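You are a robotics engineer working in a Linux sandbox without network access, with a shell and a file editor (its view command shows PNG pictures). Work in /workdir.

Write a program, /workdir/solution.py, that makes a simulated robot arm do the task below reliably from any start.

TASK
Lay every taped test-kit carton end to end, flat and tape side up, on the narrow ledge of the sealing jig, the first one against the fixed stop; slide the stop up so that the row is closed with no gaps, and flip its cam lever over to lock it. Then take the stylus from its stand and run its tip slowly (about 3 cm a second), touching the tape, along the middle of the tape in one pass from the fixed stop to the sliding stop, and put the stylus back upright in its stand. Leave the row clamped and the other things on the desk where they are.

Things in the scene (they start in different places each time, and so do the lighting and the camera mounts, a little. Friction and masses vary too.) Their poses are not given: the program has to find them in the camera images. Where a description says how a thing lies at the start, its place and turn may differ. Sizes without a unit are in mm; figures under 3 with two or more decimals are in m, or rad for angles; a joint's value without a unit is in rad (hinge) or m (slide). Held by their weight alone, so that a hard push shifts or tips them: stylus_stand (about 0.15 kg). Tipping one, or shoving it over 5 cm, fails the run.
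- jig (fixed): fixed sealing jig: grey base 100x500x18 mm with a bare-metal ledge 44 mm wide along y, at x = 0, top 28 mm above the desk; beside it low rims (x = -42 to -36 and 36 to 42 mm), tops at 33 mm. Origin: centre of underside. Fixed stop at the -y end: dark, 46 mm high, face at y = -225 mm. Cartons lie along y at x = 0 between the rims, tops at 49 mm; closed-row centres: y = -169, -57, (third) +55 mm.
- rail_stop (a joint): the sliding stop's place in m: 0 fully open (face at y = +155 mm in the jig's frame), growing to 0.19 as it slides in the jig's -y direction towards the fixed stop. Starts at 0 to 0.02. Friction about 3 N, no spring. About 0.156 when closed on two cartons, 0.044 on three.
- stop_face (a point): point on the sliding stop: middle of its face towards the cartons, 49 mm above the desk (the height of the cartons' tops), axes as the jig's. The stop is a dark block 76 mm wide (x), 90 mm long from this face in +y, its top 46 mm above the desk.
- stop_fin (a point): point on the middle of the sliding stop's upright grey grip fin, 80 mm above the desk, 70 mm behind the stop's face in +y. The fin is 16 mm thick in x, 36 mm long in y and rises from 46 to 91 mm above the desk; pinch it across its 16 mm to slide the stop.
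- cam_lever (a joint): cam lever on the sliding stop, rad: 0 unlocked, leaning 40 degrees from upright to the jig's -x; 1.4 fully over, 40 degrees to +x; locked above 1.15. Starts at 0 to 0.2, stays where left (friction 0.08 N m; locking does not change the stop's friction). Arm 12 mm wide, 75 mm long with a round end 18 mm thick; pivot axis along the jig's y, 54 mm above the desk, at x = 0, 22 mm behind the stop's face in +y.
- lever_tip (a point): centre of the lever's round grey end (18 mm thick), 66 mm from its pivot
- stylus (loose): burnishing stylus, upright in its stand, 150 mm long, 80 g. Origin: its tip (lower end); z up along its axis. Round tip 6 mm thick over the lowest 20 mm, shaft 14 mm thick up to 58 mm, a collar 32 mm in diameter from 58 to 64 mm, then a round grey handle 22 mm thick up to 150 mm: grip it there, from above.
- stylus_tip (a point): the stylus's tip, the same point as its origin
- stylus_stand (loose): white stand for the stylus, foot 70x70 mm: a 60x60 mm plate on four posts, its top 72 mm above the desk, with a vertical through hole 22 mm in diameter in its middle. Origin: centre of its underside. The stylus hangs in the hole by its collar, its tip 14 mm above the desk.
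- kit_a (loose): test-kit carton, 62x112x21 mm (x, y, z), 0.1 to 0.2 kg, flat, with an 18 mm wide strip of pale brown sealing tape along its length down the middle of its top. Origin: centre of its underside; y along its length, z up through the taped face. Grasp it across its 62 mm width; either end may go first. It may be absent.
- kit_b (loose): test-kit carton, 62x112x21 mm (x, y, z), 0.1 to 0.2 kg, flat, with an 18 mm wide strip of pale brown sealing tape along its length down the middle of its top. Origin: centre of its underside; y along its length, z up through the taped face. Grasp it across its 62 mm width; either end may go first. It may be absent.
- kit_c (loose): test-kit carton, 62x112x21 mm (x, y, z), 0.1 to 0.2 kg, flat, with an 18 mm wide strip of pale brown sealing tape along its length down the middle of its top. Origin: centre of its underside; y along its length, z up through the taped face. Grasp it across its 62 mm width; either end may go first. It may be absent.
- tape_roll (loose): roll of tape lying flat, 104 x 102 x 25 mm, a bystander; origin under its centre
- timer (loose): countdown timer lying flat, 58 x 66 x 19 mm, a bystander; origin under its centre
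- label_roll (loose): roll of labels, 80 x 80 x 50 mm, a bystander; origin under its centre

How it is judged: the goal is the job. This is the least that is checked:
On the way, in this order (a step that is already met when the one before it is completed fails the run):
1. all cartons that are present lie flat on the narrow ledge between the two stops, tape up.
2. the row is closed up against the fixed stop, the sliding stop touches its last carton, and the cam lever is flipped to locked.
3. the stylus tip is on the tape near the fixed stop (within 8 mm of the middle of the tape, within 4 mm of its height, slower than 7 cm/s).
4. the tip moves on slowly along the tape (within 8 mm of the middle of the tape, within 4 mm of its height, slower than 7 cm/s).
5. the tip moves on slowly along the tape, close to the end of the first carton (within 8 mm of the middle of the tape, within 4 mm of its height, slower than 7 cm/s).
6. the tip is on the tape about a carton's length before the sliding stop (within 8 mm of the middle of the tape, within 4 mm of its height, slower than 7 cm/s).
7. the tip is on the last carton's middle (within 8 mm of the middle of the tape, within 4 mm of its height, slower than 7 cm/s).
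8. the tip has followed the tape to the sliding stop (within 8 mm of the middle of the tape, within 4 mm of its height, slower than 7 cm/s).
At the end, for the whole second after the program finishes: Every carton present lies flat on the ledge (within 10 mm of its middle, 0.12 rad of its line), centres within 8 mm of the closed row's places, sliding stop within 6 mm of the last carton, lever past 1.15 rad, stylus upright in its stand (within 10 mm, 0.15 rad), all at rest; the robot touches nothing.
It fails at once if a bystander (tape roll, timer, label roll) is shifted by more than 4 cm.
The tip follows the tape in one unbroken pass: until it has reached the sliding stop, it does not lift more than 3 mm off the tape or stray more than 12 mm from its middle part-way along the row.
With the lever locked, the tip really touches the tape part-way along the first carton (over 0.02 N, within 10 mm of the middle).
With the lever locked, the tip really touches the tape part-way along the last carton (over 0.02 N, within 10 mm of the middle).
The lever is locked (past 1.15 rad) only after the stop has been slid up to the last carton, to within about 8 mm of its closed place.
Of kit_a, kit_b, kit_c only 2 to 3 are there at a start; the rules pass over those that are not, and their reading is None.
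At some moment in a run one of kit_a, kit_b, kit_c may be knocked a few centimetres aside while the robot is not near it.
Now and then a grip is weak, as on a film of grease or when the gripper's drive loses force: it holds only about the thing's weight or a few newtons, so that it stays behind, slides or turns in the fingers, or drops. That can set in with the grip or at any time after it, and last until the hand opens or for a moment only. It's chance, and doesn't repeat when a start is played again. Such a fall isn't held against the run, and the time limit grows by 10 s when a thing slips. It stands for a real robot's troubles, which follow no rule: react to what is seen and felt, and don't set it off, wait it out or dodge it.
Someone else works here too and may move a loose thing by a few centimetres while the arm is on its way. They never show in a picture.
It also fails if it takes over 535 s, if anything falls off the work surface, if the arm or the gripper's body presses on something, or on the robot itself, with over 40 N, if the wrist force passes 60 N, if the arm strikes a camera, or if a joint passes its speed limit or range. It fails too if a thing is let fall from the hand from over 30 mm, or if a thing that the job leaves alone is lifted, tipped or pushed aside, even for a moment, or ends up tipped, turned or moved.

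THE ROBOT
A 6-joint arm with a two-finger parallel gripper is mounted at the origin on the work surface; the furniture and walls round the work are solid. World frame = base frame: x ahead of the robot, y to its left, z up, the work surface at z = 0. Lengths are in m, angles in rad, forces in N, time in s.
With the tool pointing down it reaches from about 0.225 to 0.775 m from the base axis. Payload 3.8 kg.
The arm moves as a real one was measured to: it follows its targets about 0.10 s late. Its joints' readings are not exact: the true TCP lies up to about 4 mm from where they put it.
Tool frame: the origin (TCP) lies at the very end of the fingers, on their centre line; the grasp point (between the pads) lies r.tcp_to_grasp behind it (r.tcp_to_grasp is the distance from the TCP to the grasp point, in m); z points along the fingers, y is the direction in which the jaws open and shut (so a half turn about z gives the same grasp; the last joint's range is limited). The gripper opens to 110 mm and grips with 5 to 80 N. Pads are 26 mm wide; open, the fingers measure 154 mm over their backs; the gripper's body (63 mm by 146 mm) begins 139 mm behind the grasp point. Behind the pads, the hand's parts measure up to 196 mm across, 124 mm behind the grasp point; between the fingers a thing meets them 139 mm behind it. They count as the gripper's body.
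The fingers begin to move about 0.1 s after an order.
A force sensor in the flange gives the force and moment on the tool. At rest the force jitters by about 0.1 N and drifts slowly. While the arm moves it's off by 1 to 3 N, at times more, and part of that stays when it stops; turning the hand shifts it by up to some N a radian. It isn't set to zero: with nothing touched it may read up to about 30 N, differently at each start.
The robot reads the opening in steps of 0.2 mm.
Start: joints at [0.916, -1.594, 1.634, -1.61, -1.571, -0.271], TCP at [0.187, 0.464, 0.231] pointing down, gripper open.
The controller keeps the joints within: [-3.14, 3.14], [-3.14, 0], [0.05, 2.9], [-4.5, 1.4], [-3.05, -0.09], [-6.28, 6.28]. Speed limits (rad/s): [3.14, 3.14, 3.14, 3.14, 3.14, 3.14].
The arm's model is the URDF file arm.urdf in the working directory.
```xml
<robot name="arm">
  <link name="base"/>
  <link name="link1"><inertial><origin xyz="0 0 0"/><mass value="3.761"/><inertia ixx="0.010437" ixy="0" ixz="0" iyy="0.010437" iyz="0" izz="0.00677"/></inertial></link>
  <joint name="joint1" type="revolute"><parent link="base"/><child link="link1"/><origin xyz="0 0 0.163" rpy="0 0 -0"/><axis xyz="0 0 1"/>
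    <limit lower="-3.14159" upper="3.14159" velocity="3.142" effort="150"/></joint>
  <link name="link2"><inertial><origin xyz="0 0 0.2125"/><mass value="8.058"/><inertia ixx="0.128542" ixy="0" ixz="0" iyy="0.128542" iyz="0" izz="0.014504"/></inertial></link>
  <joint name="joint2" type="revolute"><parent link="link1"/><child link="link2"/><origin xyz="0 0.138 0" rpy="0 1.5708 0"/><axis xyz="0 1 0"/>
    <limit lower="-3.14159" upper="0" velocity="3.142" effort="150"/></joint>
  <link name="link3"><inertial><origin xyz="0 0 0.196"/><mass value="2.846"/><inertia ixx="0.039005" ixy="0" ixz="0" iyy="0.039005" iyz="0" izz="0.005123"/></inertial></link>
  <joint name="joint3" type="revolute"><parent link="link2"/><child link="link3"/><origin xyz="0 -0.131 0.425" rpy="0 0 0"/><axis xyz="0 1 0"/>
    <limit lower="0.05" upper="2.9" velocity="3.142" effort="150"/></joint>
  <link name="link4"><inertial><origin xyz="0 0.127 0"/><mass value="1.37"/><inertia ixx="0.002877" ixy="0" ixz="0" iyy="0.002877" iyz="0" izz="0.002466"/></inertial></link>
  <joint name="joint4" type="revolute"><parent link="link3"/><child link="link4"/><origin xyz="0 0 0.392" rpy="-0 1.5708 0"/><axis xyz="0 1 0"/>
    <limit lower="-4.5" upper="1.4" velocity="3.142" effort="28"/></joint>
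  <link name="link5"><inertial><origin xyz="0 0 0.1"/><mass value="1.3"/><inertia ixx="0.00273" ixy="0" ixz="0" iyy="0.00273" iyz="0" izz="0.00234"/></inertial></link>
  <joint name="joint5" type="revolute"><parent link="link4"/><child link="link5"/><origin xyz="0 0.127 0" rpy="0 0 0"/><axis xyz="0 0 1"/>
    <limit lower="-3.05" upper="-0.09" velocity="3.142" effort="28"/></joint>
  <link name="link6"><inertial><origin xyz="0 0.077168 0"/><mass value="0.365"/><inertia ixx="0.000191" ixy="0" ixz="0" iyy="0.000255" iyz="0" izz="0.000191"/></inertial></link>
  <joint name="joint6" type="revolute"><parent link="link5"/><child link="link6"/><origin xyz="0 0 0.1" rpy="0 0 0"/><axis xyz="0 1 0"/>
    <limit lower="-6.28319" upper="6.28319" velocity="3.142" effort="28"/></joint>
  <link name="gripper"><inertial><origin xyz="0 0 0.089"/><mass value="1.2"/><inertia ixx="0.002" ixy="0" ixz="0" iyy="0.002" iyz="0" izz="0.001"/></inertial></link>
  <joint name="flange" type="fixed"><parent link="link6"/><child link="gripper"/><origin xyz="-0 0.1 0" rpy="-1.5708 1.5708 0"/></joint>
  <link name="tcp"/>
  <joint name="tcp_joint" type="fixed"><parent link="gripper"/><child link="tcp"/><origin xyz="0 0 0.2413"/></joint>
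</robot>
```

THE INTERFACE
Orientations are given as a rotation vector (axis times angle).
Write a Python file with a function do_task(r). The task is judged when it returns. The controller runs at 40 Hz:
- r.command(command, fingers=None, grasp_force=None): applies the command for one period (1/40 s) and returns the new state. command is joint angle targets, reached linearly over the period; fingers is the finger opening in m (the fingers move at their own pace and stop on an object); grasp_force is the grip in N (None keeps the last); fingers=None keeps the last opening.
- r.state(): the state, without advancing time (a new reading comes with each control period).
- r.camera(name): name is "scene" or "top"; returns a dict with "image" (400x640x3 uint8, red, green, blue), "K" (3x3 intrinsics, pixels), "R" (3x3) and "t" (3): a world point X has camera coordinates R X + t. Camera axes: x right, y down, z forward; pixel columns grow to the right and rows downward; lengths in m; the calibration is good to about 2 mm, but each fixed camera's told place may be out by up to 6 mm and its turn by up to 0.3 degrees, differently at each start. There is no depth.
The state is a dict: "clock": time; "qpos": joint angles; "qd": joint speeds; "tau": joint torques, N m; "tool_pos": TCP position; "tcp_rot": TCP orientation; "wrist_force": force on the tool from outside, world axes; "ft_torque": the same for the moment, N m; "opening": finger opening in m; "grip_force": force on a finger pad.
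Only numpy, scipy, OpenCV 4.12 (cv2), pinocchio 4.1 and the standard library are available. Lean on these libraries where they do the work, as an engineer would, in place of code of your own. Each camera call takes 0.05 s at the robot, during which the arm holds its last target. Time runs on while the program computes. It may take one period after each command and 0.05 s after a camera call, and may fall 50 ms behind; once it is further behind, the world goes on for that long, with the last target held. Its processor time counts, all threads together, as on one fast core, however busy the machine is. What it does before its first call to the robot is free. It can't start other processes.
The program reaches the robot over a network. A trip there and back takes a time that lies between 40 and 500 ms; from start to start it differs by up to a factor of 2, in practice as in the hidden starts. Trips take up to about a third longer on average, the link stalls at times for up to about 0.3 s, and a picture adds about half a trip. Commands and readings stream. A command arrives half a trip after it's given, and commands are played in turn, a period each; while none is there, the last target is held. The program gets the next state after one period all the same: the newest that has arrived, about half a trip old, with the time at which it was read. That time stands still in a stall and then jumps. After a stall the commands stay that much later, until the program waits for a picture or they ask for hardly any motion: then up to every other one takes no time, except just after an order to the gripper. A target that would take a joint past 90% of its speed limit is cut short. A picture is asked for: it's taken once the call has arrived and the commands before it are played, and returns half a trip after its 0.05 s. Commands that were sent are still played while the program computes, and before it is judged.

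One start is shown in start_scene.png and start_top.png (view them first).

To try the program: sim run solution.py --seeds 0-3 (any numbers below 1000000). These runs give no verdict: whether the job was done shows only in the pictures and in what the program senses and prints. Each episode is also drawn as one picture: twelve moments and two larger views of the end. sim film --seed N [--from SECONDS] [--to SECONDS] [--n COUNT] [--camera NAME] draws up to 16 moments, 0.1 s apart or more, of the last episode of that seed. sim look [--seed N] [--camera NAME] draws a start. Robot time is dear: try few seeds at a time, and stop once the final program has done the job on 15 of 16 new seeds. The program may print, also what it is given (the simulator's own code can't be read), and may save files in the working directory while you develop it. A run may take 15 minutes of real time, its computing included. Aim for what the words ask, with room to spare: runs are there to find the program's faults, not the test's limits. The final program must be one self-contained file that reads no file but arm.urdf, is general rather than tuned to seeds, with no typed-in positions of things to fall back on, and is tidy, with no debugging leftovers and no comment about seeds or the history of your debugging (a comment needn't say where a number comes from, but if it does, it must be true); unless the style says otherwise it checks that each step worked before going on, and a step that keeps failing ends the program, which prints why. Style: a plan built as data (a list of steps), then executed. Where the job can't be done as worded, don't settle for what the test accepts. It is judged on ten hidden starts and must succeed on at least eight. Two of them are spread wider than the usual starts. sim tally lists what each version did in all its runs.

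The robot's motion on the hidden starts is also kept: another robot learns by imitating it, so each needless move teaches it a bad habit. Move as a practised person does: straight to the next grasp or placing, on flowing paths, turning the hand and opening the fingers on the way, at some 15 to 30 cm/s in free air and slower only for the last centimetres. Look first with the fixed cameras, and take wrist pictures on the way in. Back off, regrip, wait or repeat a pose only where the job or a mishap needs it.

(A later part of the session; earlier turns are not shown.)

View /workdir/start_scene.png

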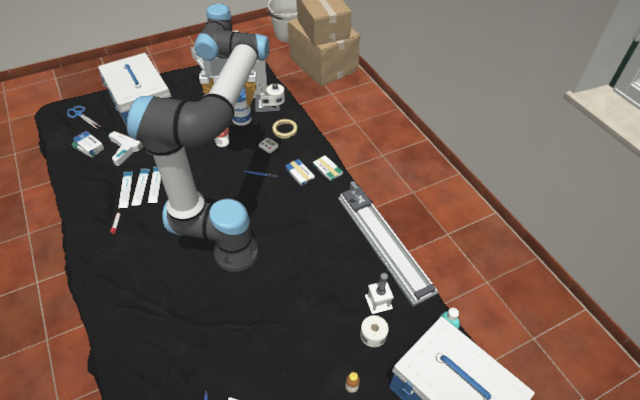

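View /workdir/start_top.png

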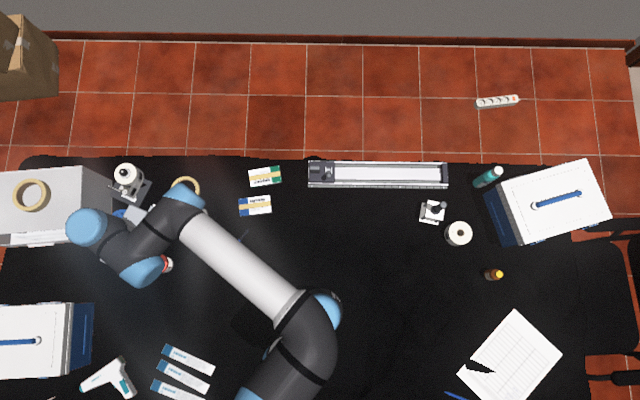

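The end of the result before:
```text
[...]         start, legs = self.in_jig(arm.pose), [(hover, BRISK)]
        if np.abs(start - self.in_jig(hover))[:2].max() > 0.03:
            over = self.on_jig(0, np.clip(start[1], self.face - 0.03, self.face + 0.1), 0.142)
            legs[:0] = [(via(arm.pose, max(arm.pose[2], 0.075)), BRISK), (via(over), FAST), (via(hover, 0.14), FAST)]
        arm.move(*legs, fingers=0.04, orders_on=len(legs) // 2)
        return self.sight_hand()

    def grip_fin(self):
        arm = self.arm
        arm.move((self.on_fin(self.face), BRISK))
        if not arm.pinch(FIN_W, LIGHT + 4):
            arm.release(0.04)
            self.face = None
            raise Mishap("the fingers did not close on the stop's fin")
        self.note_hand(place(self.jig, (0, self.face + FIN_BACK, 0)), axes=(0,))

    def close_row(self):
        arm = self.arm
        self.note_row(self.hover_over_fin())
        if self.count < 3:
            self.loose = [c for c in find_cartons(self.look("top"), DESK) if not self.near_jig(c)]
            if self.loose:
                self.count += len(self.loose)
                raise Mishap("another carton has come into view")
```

```bash
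cd /workdir; sim run solution.py --seeds 100-107 2>&1 | tee fin1.txt
```

```text
seed 100: ran (64.83 s, 0.49 s of it while the program computed)
  peaks (forces smoothed over 0.04 s; joint_speed as a share of its limit): {'wrist_N': 22.9, 'joint_speed': 0.57}; upsets: ['kit_b knocked at 8.7 s']
  printed:
    The row is clamped and burnished, and the stylus is back in its stand.
seed 101: ran (79.07 s, 0.48 s of it while the program computed)
  peaks (forces smoothed over 0.04 s; joint_speed as a share of its limit): {'wrist_N': 20.67, 'joint_speed': 0.53}; upsets: ['kit_a knocked at 50.4 s']
  printed:
    The row is clamped and burnished, and the stylus is back in its stand.
seed 102: ran (77.77 s, 0.49 s of it while the program computed)
  peaks (forces smoothed over 0.04 s; joint_speed as a share of its limit): {'wrist_N': 19.58, 'joint_speed': 0.31}; upsets: ['kit_a was moved 26 mm at 3.1 s', 'kit_b knocked at 11.5 s']
  printed:
    The row is clamped and burnished, and the stylus is back in its stand.
seed 103: ran (78.38 s, 0.43 s of it while the program computed)
  peaks (forces smoothed over 0.04 s; joint_speed as a share of its limit): {'wrist_N': 19.64, 'joint_speed': 0.5}; upsets: ['kit_a was moved 18 mm at 3.1 s', 'kit_b knocked at 25.9 s']
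  printed:
    The row is clamped and burnished, and the stylus is back in its stand.
seed 104: ran (77.63 s, 0.55 s of it while the program computed)
  peaks (forces smoothed over 0.04 s; joint_speed as a share of its limit): {'wrist_N': 20.68, 'joint_speed': 0.59}; upsets: ['kit_a knocked at 31.0 s']
  printed:
    The row is clamped and burnished, and the stylus is back in its stand.
seed 105: ran (60.18 s, 0.59 s of it while the program computed)
  peaks (forces smoothed over 0.04 s; joint_speed as a share of its limit): {'wrist_N': 22.59, 'joint_speed': 0.31}; upsets: ['kit_a was moved 29 mm at 2.9 s', 'kit_a knocked at 31.1 s']
  printed:
    The row is clamped and burnished, and the stylus is back in its stand.
seed 106: ran (64.88 s, 0.57 s of it while the program computed)
  peaks (forces smoothed over 0.04 s; joint_speed as a share of its limit): {'wrist_N': 19.97, 'joint_speed': 0.37}; upsets: ['kit_a knocked at 55.6 s']
  printed:
    The row is clamped and burnished, and the stylus is back in its stand.
seed 107: ran (82.25 s, 0.59 s of it while the program computed)
  peaks (forces smoothed over 0.04 s; joint_speed as a share of its limit): {'wrist_N': 21.66, 'joint_speed': 0.47}; upsets: ['kit_b knocked at 54.7 s']
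  printed:
    20.3 s, lay carton 2: the grip on the carton has gone weak
    The row is clamped and burnished, and the stylus is back in its stand.
seed 100 drawn, picture: /workdir/pics/film_92_100.png
seed 101 drawn, picture: /workdir/pics/film_92_101.png
seed 102 drawn, picture: /workdir/pics/film_92_102.png
seed 103 drawn, picture: /workdir/pics/film_92_103.png
seed 104 drawn, picture: /workdir/pics/film_92_104.png
seed 105 drawn, picture: /workdir/pics/film_92_105.png
seed 106 drawn, picture: /workdir/pics/film_92_106.png
seed 107 drawn, picture: /workdir/pics/film_92_107.png
8 run
```

View /workdir/pics/film_92_107.png

```bash
cd /workdir; sim run solution.py --seeds 108-115 2>&1 | tee fin2.txt
```

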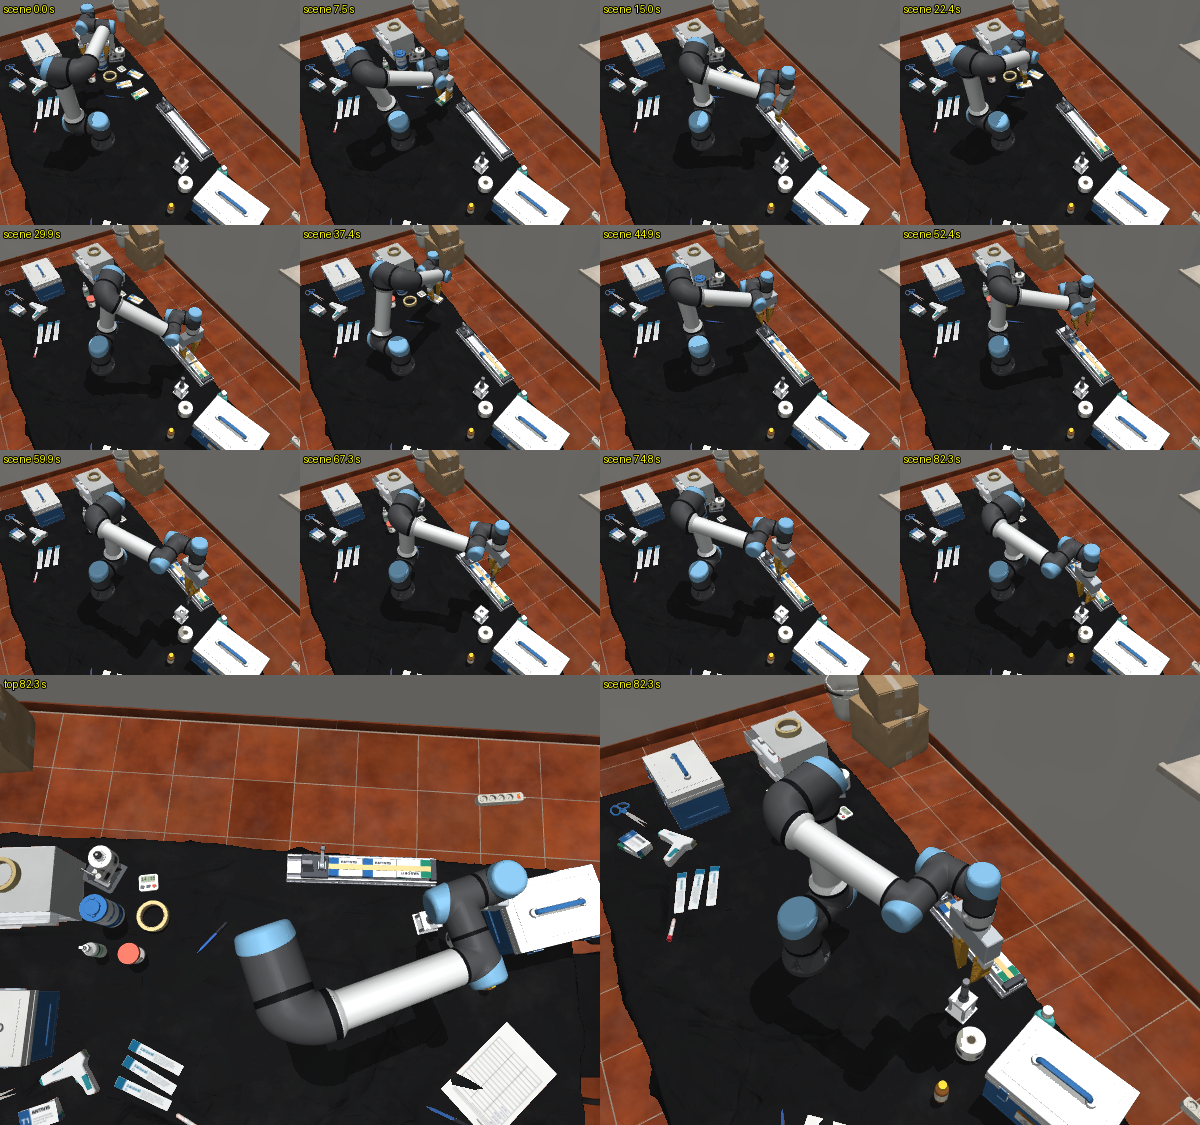

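```text
seed 108: ran (78.46 s, 0.53 s of it while the program computed)
  peaks (forces smoothed over 0.04 s; joint_speed as a share of its limit): {'wrist_N': 21.81, 'joint_speed': 0.57}; upsets: ['kit_a was moved 27 mm at 3.4 s', 'kit_b knocked at 57.5 s']
  printed:
    The row is clamped and burnished, and the stylus is back in its stand.
seed 109: ran (64.67 s, 0.49 s of it while the program computed)
  peaks (forces smoothed over 0.04 s; joint_speed as a share of its limit): {'wrist_N': 21.87, 'joint_speed': 0.33}
  printed:
    The row is clamped and burnished, and the stylus is back in its stand.
seed 110: ran (61.28 s, 0.62 s of it while the program computed)
  peaks (forces smoothed over 0.04 s; joint_speed as a share of its limit): {'wrist_N': 19.72, 'joint_speed': 0.56}; upsets: ['kit_c knocked at 52.4 s']
  printed:
    40.4 s, set the tip on the tape: the grip on the stylus has gone weak
    The row is clamped and burnished, and the stylus is back in its stand.
seed 111: ran (77.79 s, 0.51 s of it while the program computed)
  peaks (forces smoothed over 0.04 s; joint_speed as a share of its limit): {'wrist_N': 23.18, 'joint_speed': 0.59}; upsets: ['kit_a knocked at 14.5 s']
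  printed:
    The row is clamped and burnished, and the stylus is back in its stand.
seed 112: ran (84.38 s, 0.53 s of it while the program computed)
  peaks (forces smoothed over 0.04 s; joint_speed as a share of its limit): {'wrist_N': 23.05, 'joint_speed': 0.54}; upsets: ['kit_a knocked at 57.4 s']
  printed:
    31.9 s, lay carton 3: the grip on the carton has gone weak
    The row is clamped and burnished, and the stylus is back in its stand.
seed 113: ran (64.11 s, 0.58 s of it while the program computed)
  peaks (forces smoothed over 0.04 s; joint_speed as a share of its limit): {'wrist_N': 20.82, 'joint_speed': 0.36}
  printed:
    The row is clamped and burnished, and the stylus is back in its stand.
seed 114: ran (60.29 s, 0.55 s of it while the program computed)
  peaks (forces smoothed over 0.04 s; joint_speed as a share of its limit): {'wrist_N': 22.51, 'joint_speed': 0.58}; upsets: ['kit_a knocked at 9.5 s']
  printed:
    The row is clamped and burnished, and the stylus is back in its stand.
seed 115: ran (74.19 s, 0.52 s of it while the program computed)
  peaks (forces smoothed over 0.04 s; joint_speed as a share of its limit): {'wrist_N': 23.32, 'joint_speed': 0.52}; upsets: ['kit_a knocked at 46.6 s']
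  printed:
    The row is clamped and burnished, and the stylus is back in its stand.
seed 108 drawn, picture: /workdir/pics/film_100_108.png
seed 109 drawn, picture: /workdir/pics/film_100_109.png
seed 110 drawn, picture: /workdir/pics/film_100_110.png
seed 111 drawn, picture: /workdir/pics/film_100_111.png
seed 112 drawn, picture: /workdir/pics/film_100_112.png
seed 113 drawn, picture: /workdir/pics/film_100_113.png
seed 114 drawn, picture: /workdir/pics/film_100_114.png
seed 115 drawn, picture: /workdir/pics/film_100_115.png
8 run
```

```bash
cd /workdir; python3 - <<'E'
import cv2,glob,numpy as np
ims=[]
for s in range(100,116):
    im=cv2.imread(glob.glob(f'pics/film_*_{s}.png')[-1])
    a=cv2.resize(im[820:910,265:475],None,fx=2.6,fy=2.6,interpolation=cv2.INTER_CUBIC)
    b=cv2.resize(im[930:1060,905:1035],(a.shape[0],a.shape[0]),interpolation=cv2.INTER_CUBIC)
    c=np.hstack([a,b]);cv2.putText(c,str(s),(5,20),0,.7,(0,255,255),2);ims.append(c)
cv2.imwrite('z0.png',np.vstack([np.hstack(ims[i:i+2]) for i in range(0,16,2)]))
E
sim tally | tail -4
```

View /workdir/z0.png

```text
version 19, dev.py: 6 runs, on seeds 26-31; peak wrist force 24 N, highest fall 0 mm, largest shift of a thing to be left alone 0 mm
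version 20, dev.py: 6 runs, on seeds 31-36; peak wrist force 24 N, highest fall 0 mm, largest shift of a thing to be left alone 0 mm
version 21, dev.py: 6 runs, on seeds 37-42; peak wrist force 29 N, highest fall 0 mm, largest shift of a thing to be left alone 0 mm
version 22, solution.py as it stands: 16 runs, on seeds 100-115; peak wrist force 23 N, highest fall 0 mm, largest shift of a thing to be left alone 0 mm
```

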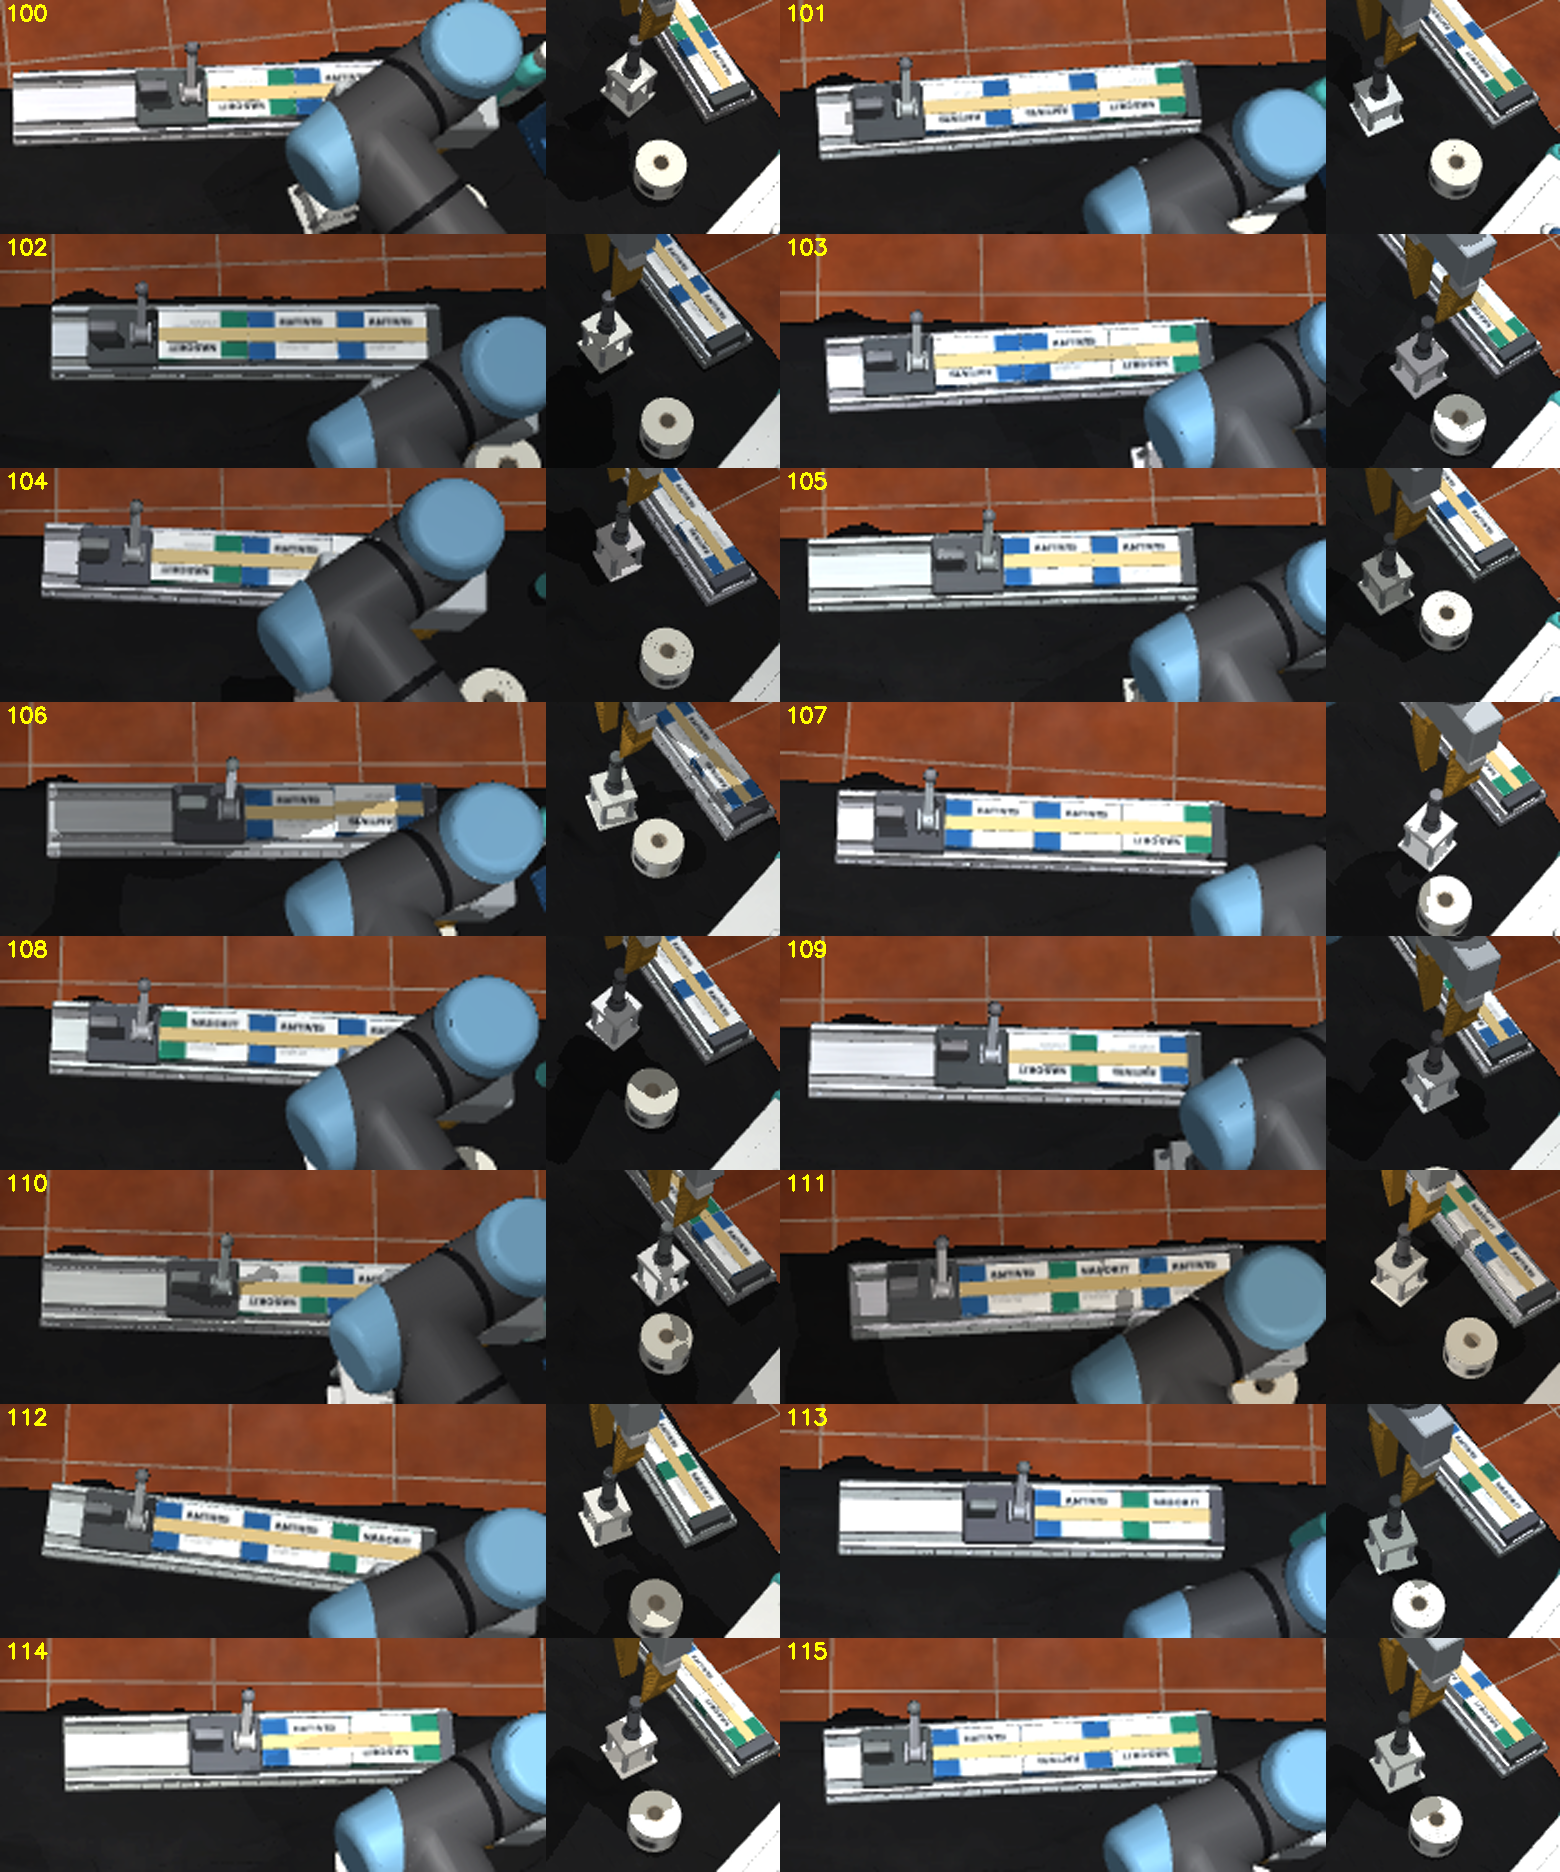

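```bash
cd /workdir; sim film --seed 113 --from 47.5 --to 56.5 --n 4 --camera scene; python3 - <<'E'
import cv2,glob,numpy as np
ims=[]
for s in (100,105,106,109,110,113,114):
    im=cv2.imread(glob.glob(f'pics/film_*_{s}.png')[-1]);c=cv2.resize(im[810:990,90:330],None,fx=1.6,fy=1.6);cv2.putText(c,str(s),(5,20),0,.7,(0,255,255),2);ims.append(c)
ims.append(ims[0]*0)
top=np.vstack([np.hstack(ims[:4]),np.hstack(ims[4:])])
f=cv2.imread(sorted(glob.glob('pics/part_*_113.png'))[-1]);print(f.shape)
f=cv2.resize(f,(top.shape[1],f.shape[0]*top.shape[1]//f.shape[1]))
cv2.imwrite('z0.png',np.vstack([top,f]))
E
grep -n -i "LOG(\|seed\|debug\|pickle\|open(\|P=\[\|P\.append" solution.py; grep -n "print(" solution.py; wc -l solution.py
```

View /workdir/z0.png

```text
picture: /workdir/pics/part_2_113.png
(900, 1200, 3)
62:    return np.append(place(pose, (x, y, z)), pose[3] + yaw)
117:    return np.append(state["tool_pos"], np.arctan2(jaws[1], jaws[0]))
149:        self.hand = hand_pose(state) + np.append(hand_offset, 0.0)
382:        totals.append(gain + np.append(np.full(cells, -np.inf), np.maximum.accumulate(totals[-1])[:-cells]))
491:    hand = hand + np.append(np.linalg.solve(slope, np.array(cv2.minMaxLoc(score)[3]) - 6), (0, 0))
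589:        return np.append(pose[:3], self.pose[3] + turn)
595:        times, given = np.append(0.0, np.cumsum(spans)), ~np.isnan(poses[:, 3])
597:        times = np.append(0.0, np.cumsum(np.maximum(spans, np.abs(np.diff(poses[:, 3])) / TURN_RATE))) / DT
635:        return np.append(self.state["tool_pos"], end[3]) if touched() else None
716:        return self.arm.facing(pose - np.append(self.offset_at(pose), 0.0))
895:        self.held, self.in_hand = "carton", local(np.append(target[:3], grasp[3]), carton[:3])[1]
1101:        return self.aim(np.append(self.stand[:2], (z, self.jig[3] + np.pi / 2)))
1181:        along = np.append(0.0, np.cumsum(np.linalg.norm(np.diff(line[:, :2], axis=0), axis=1)))
1210:            moved = np.append((self.stand - old_stand)[:2], (0, 0))
1311:                print(f"{job.arm.state['clock']:.1f} s, {step.name}: {mishap}")
1313:                    print(f"Giving up: '{step.name}' has failed {TRIES} times.")
1316:    print("The row is clamped and burnished, and the stylus is back in its stand.")
1316 solution.py
```

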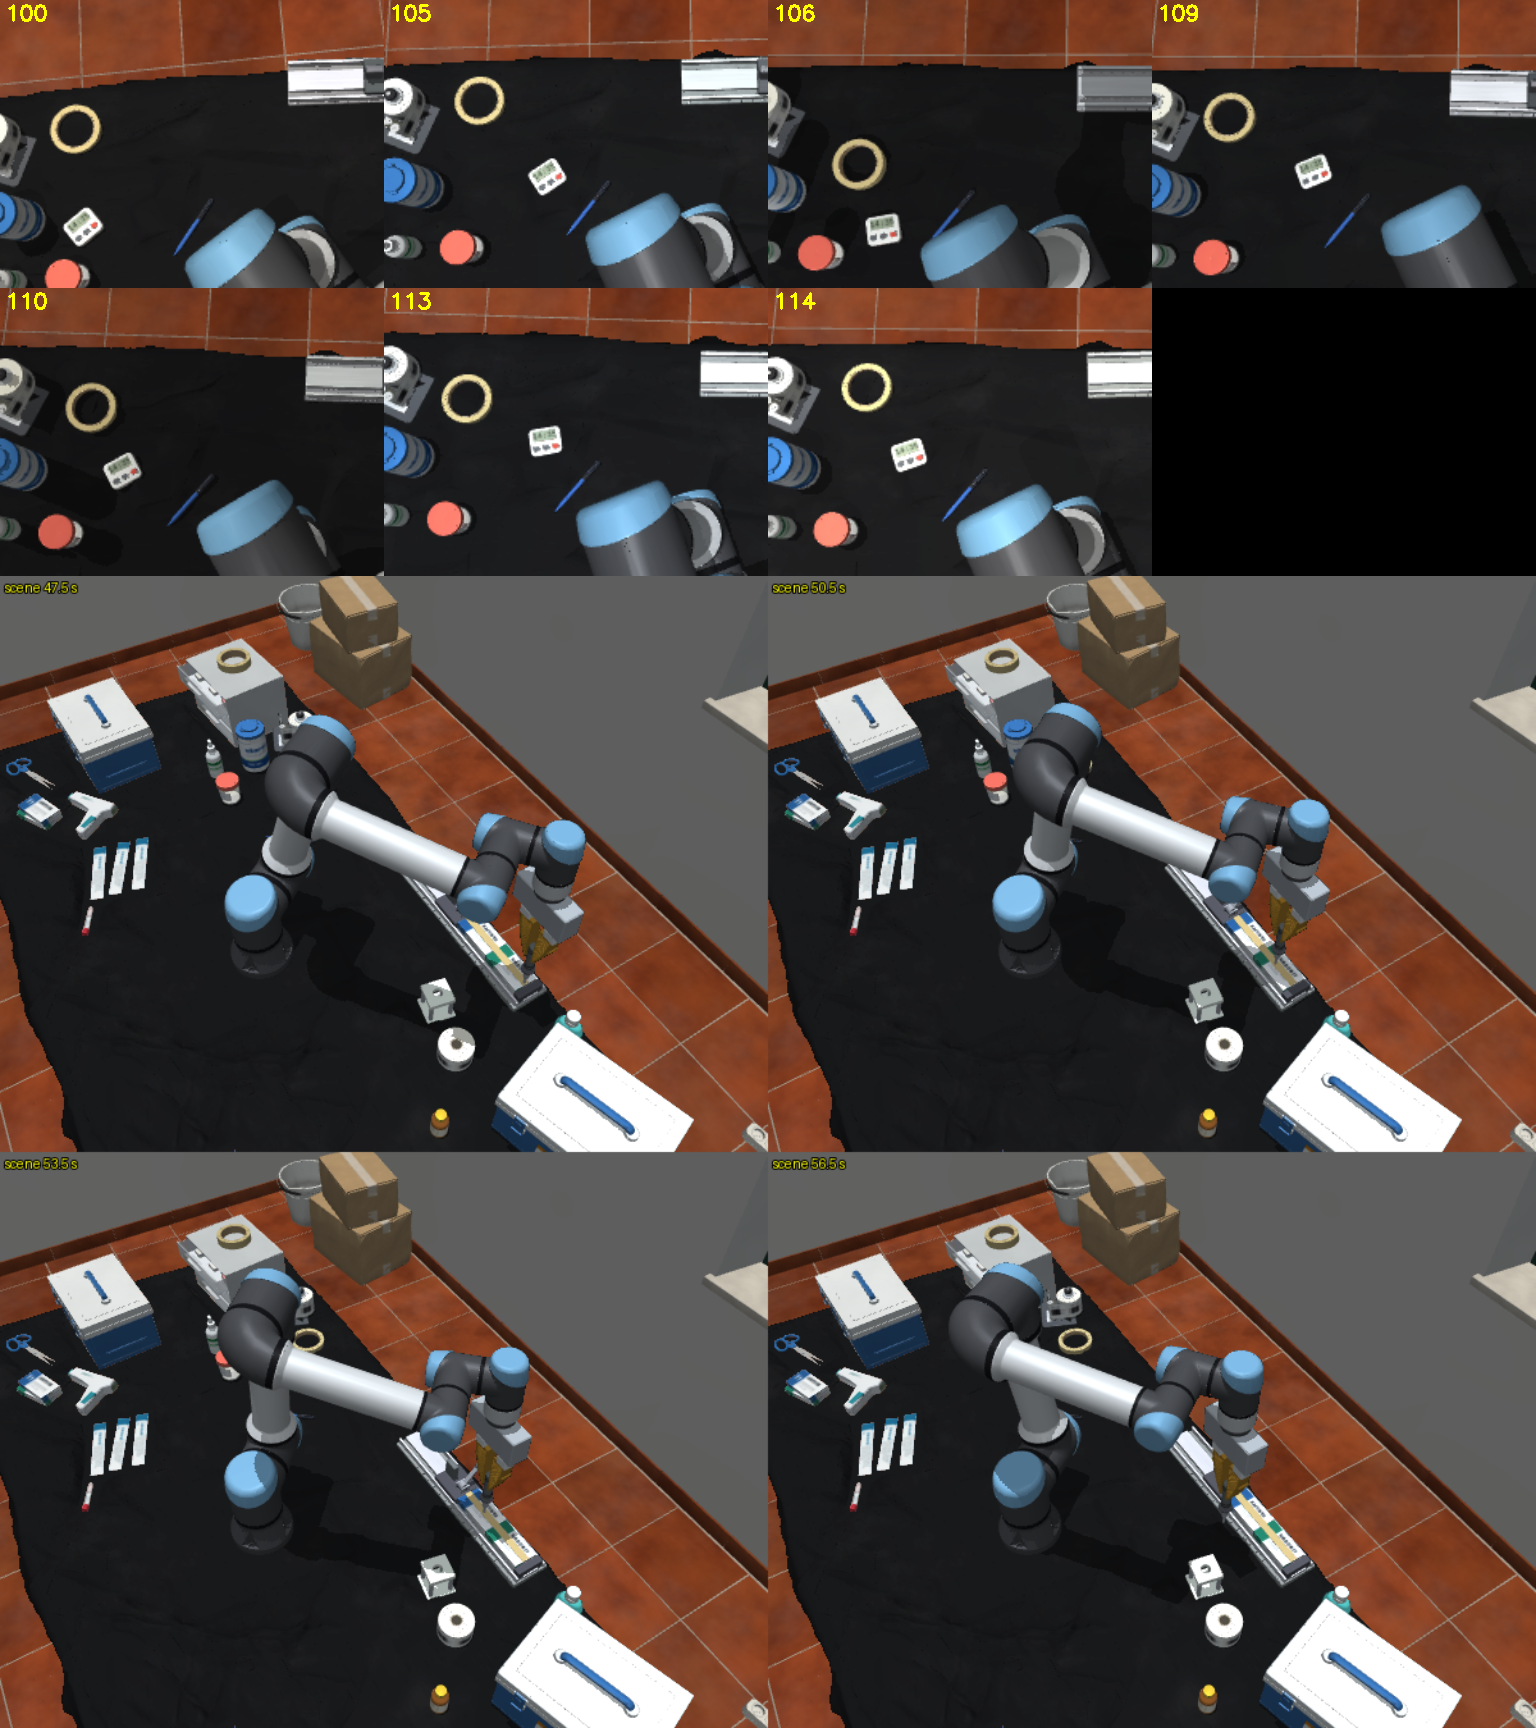

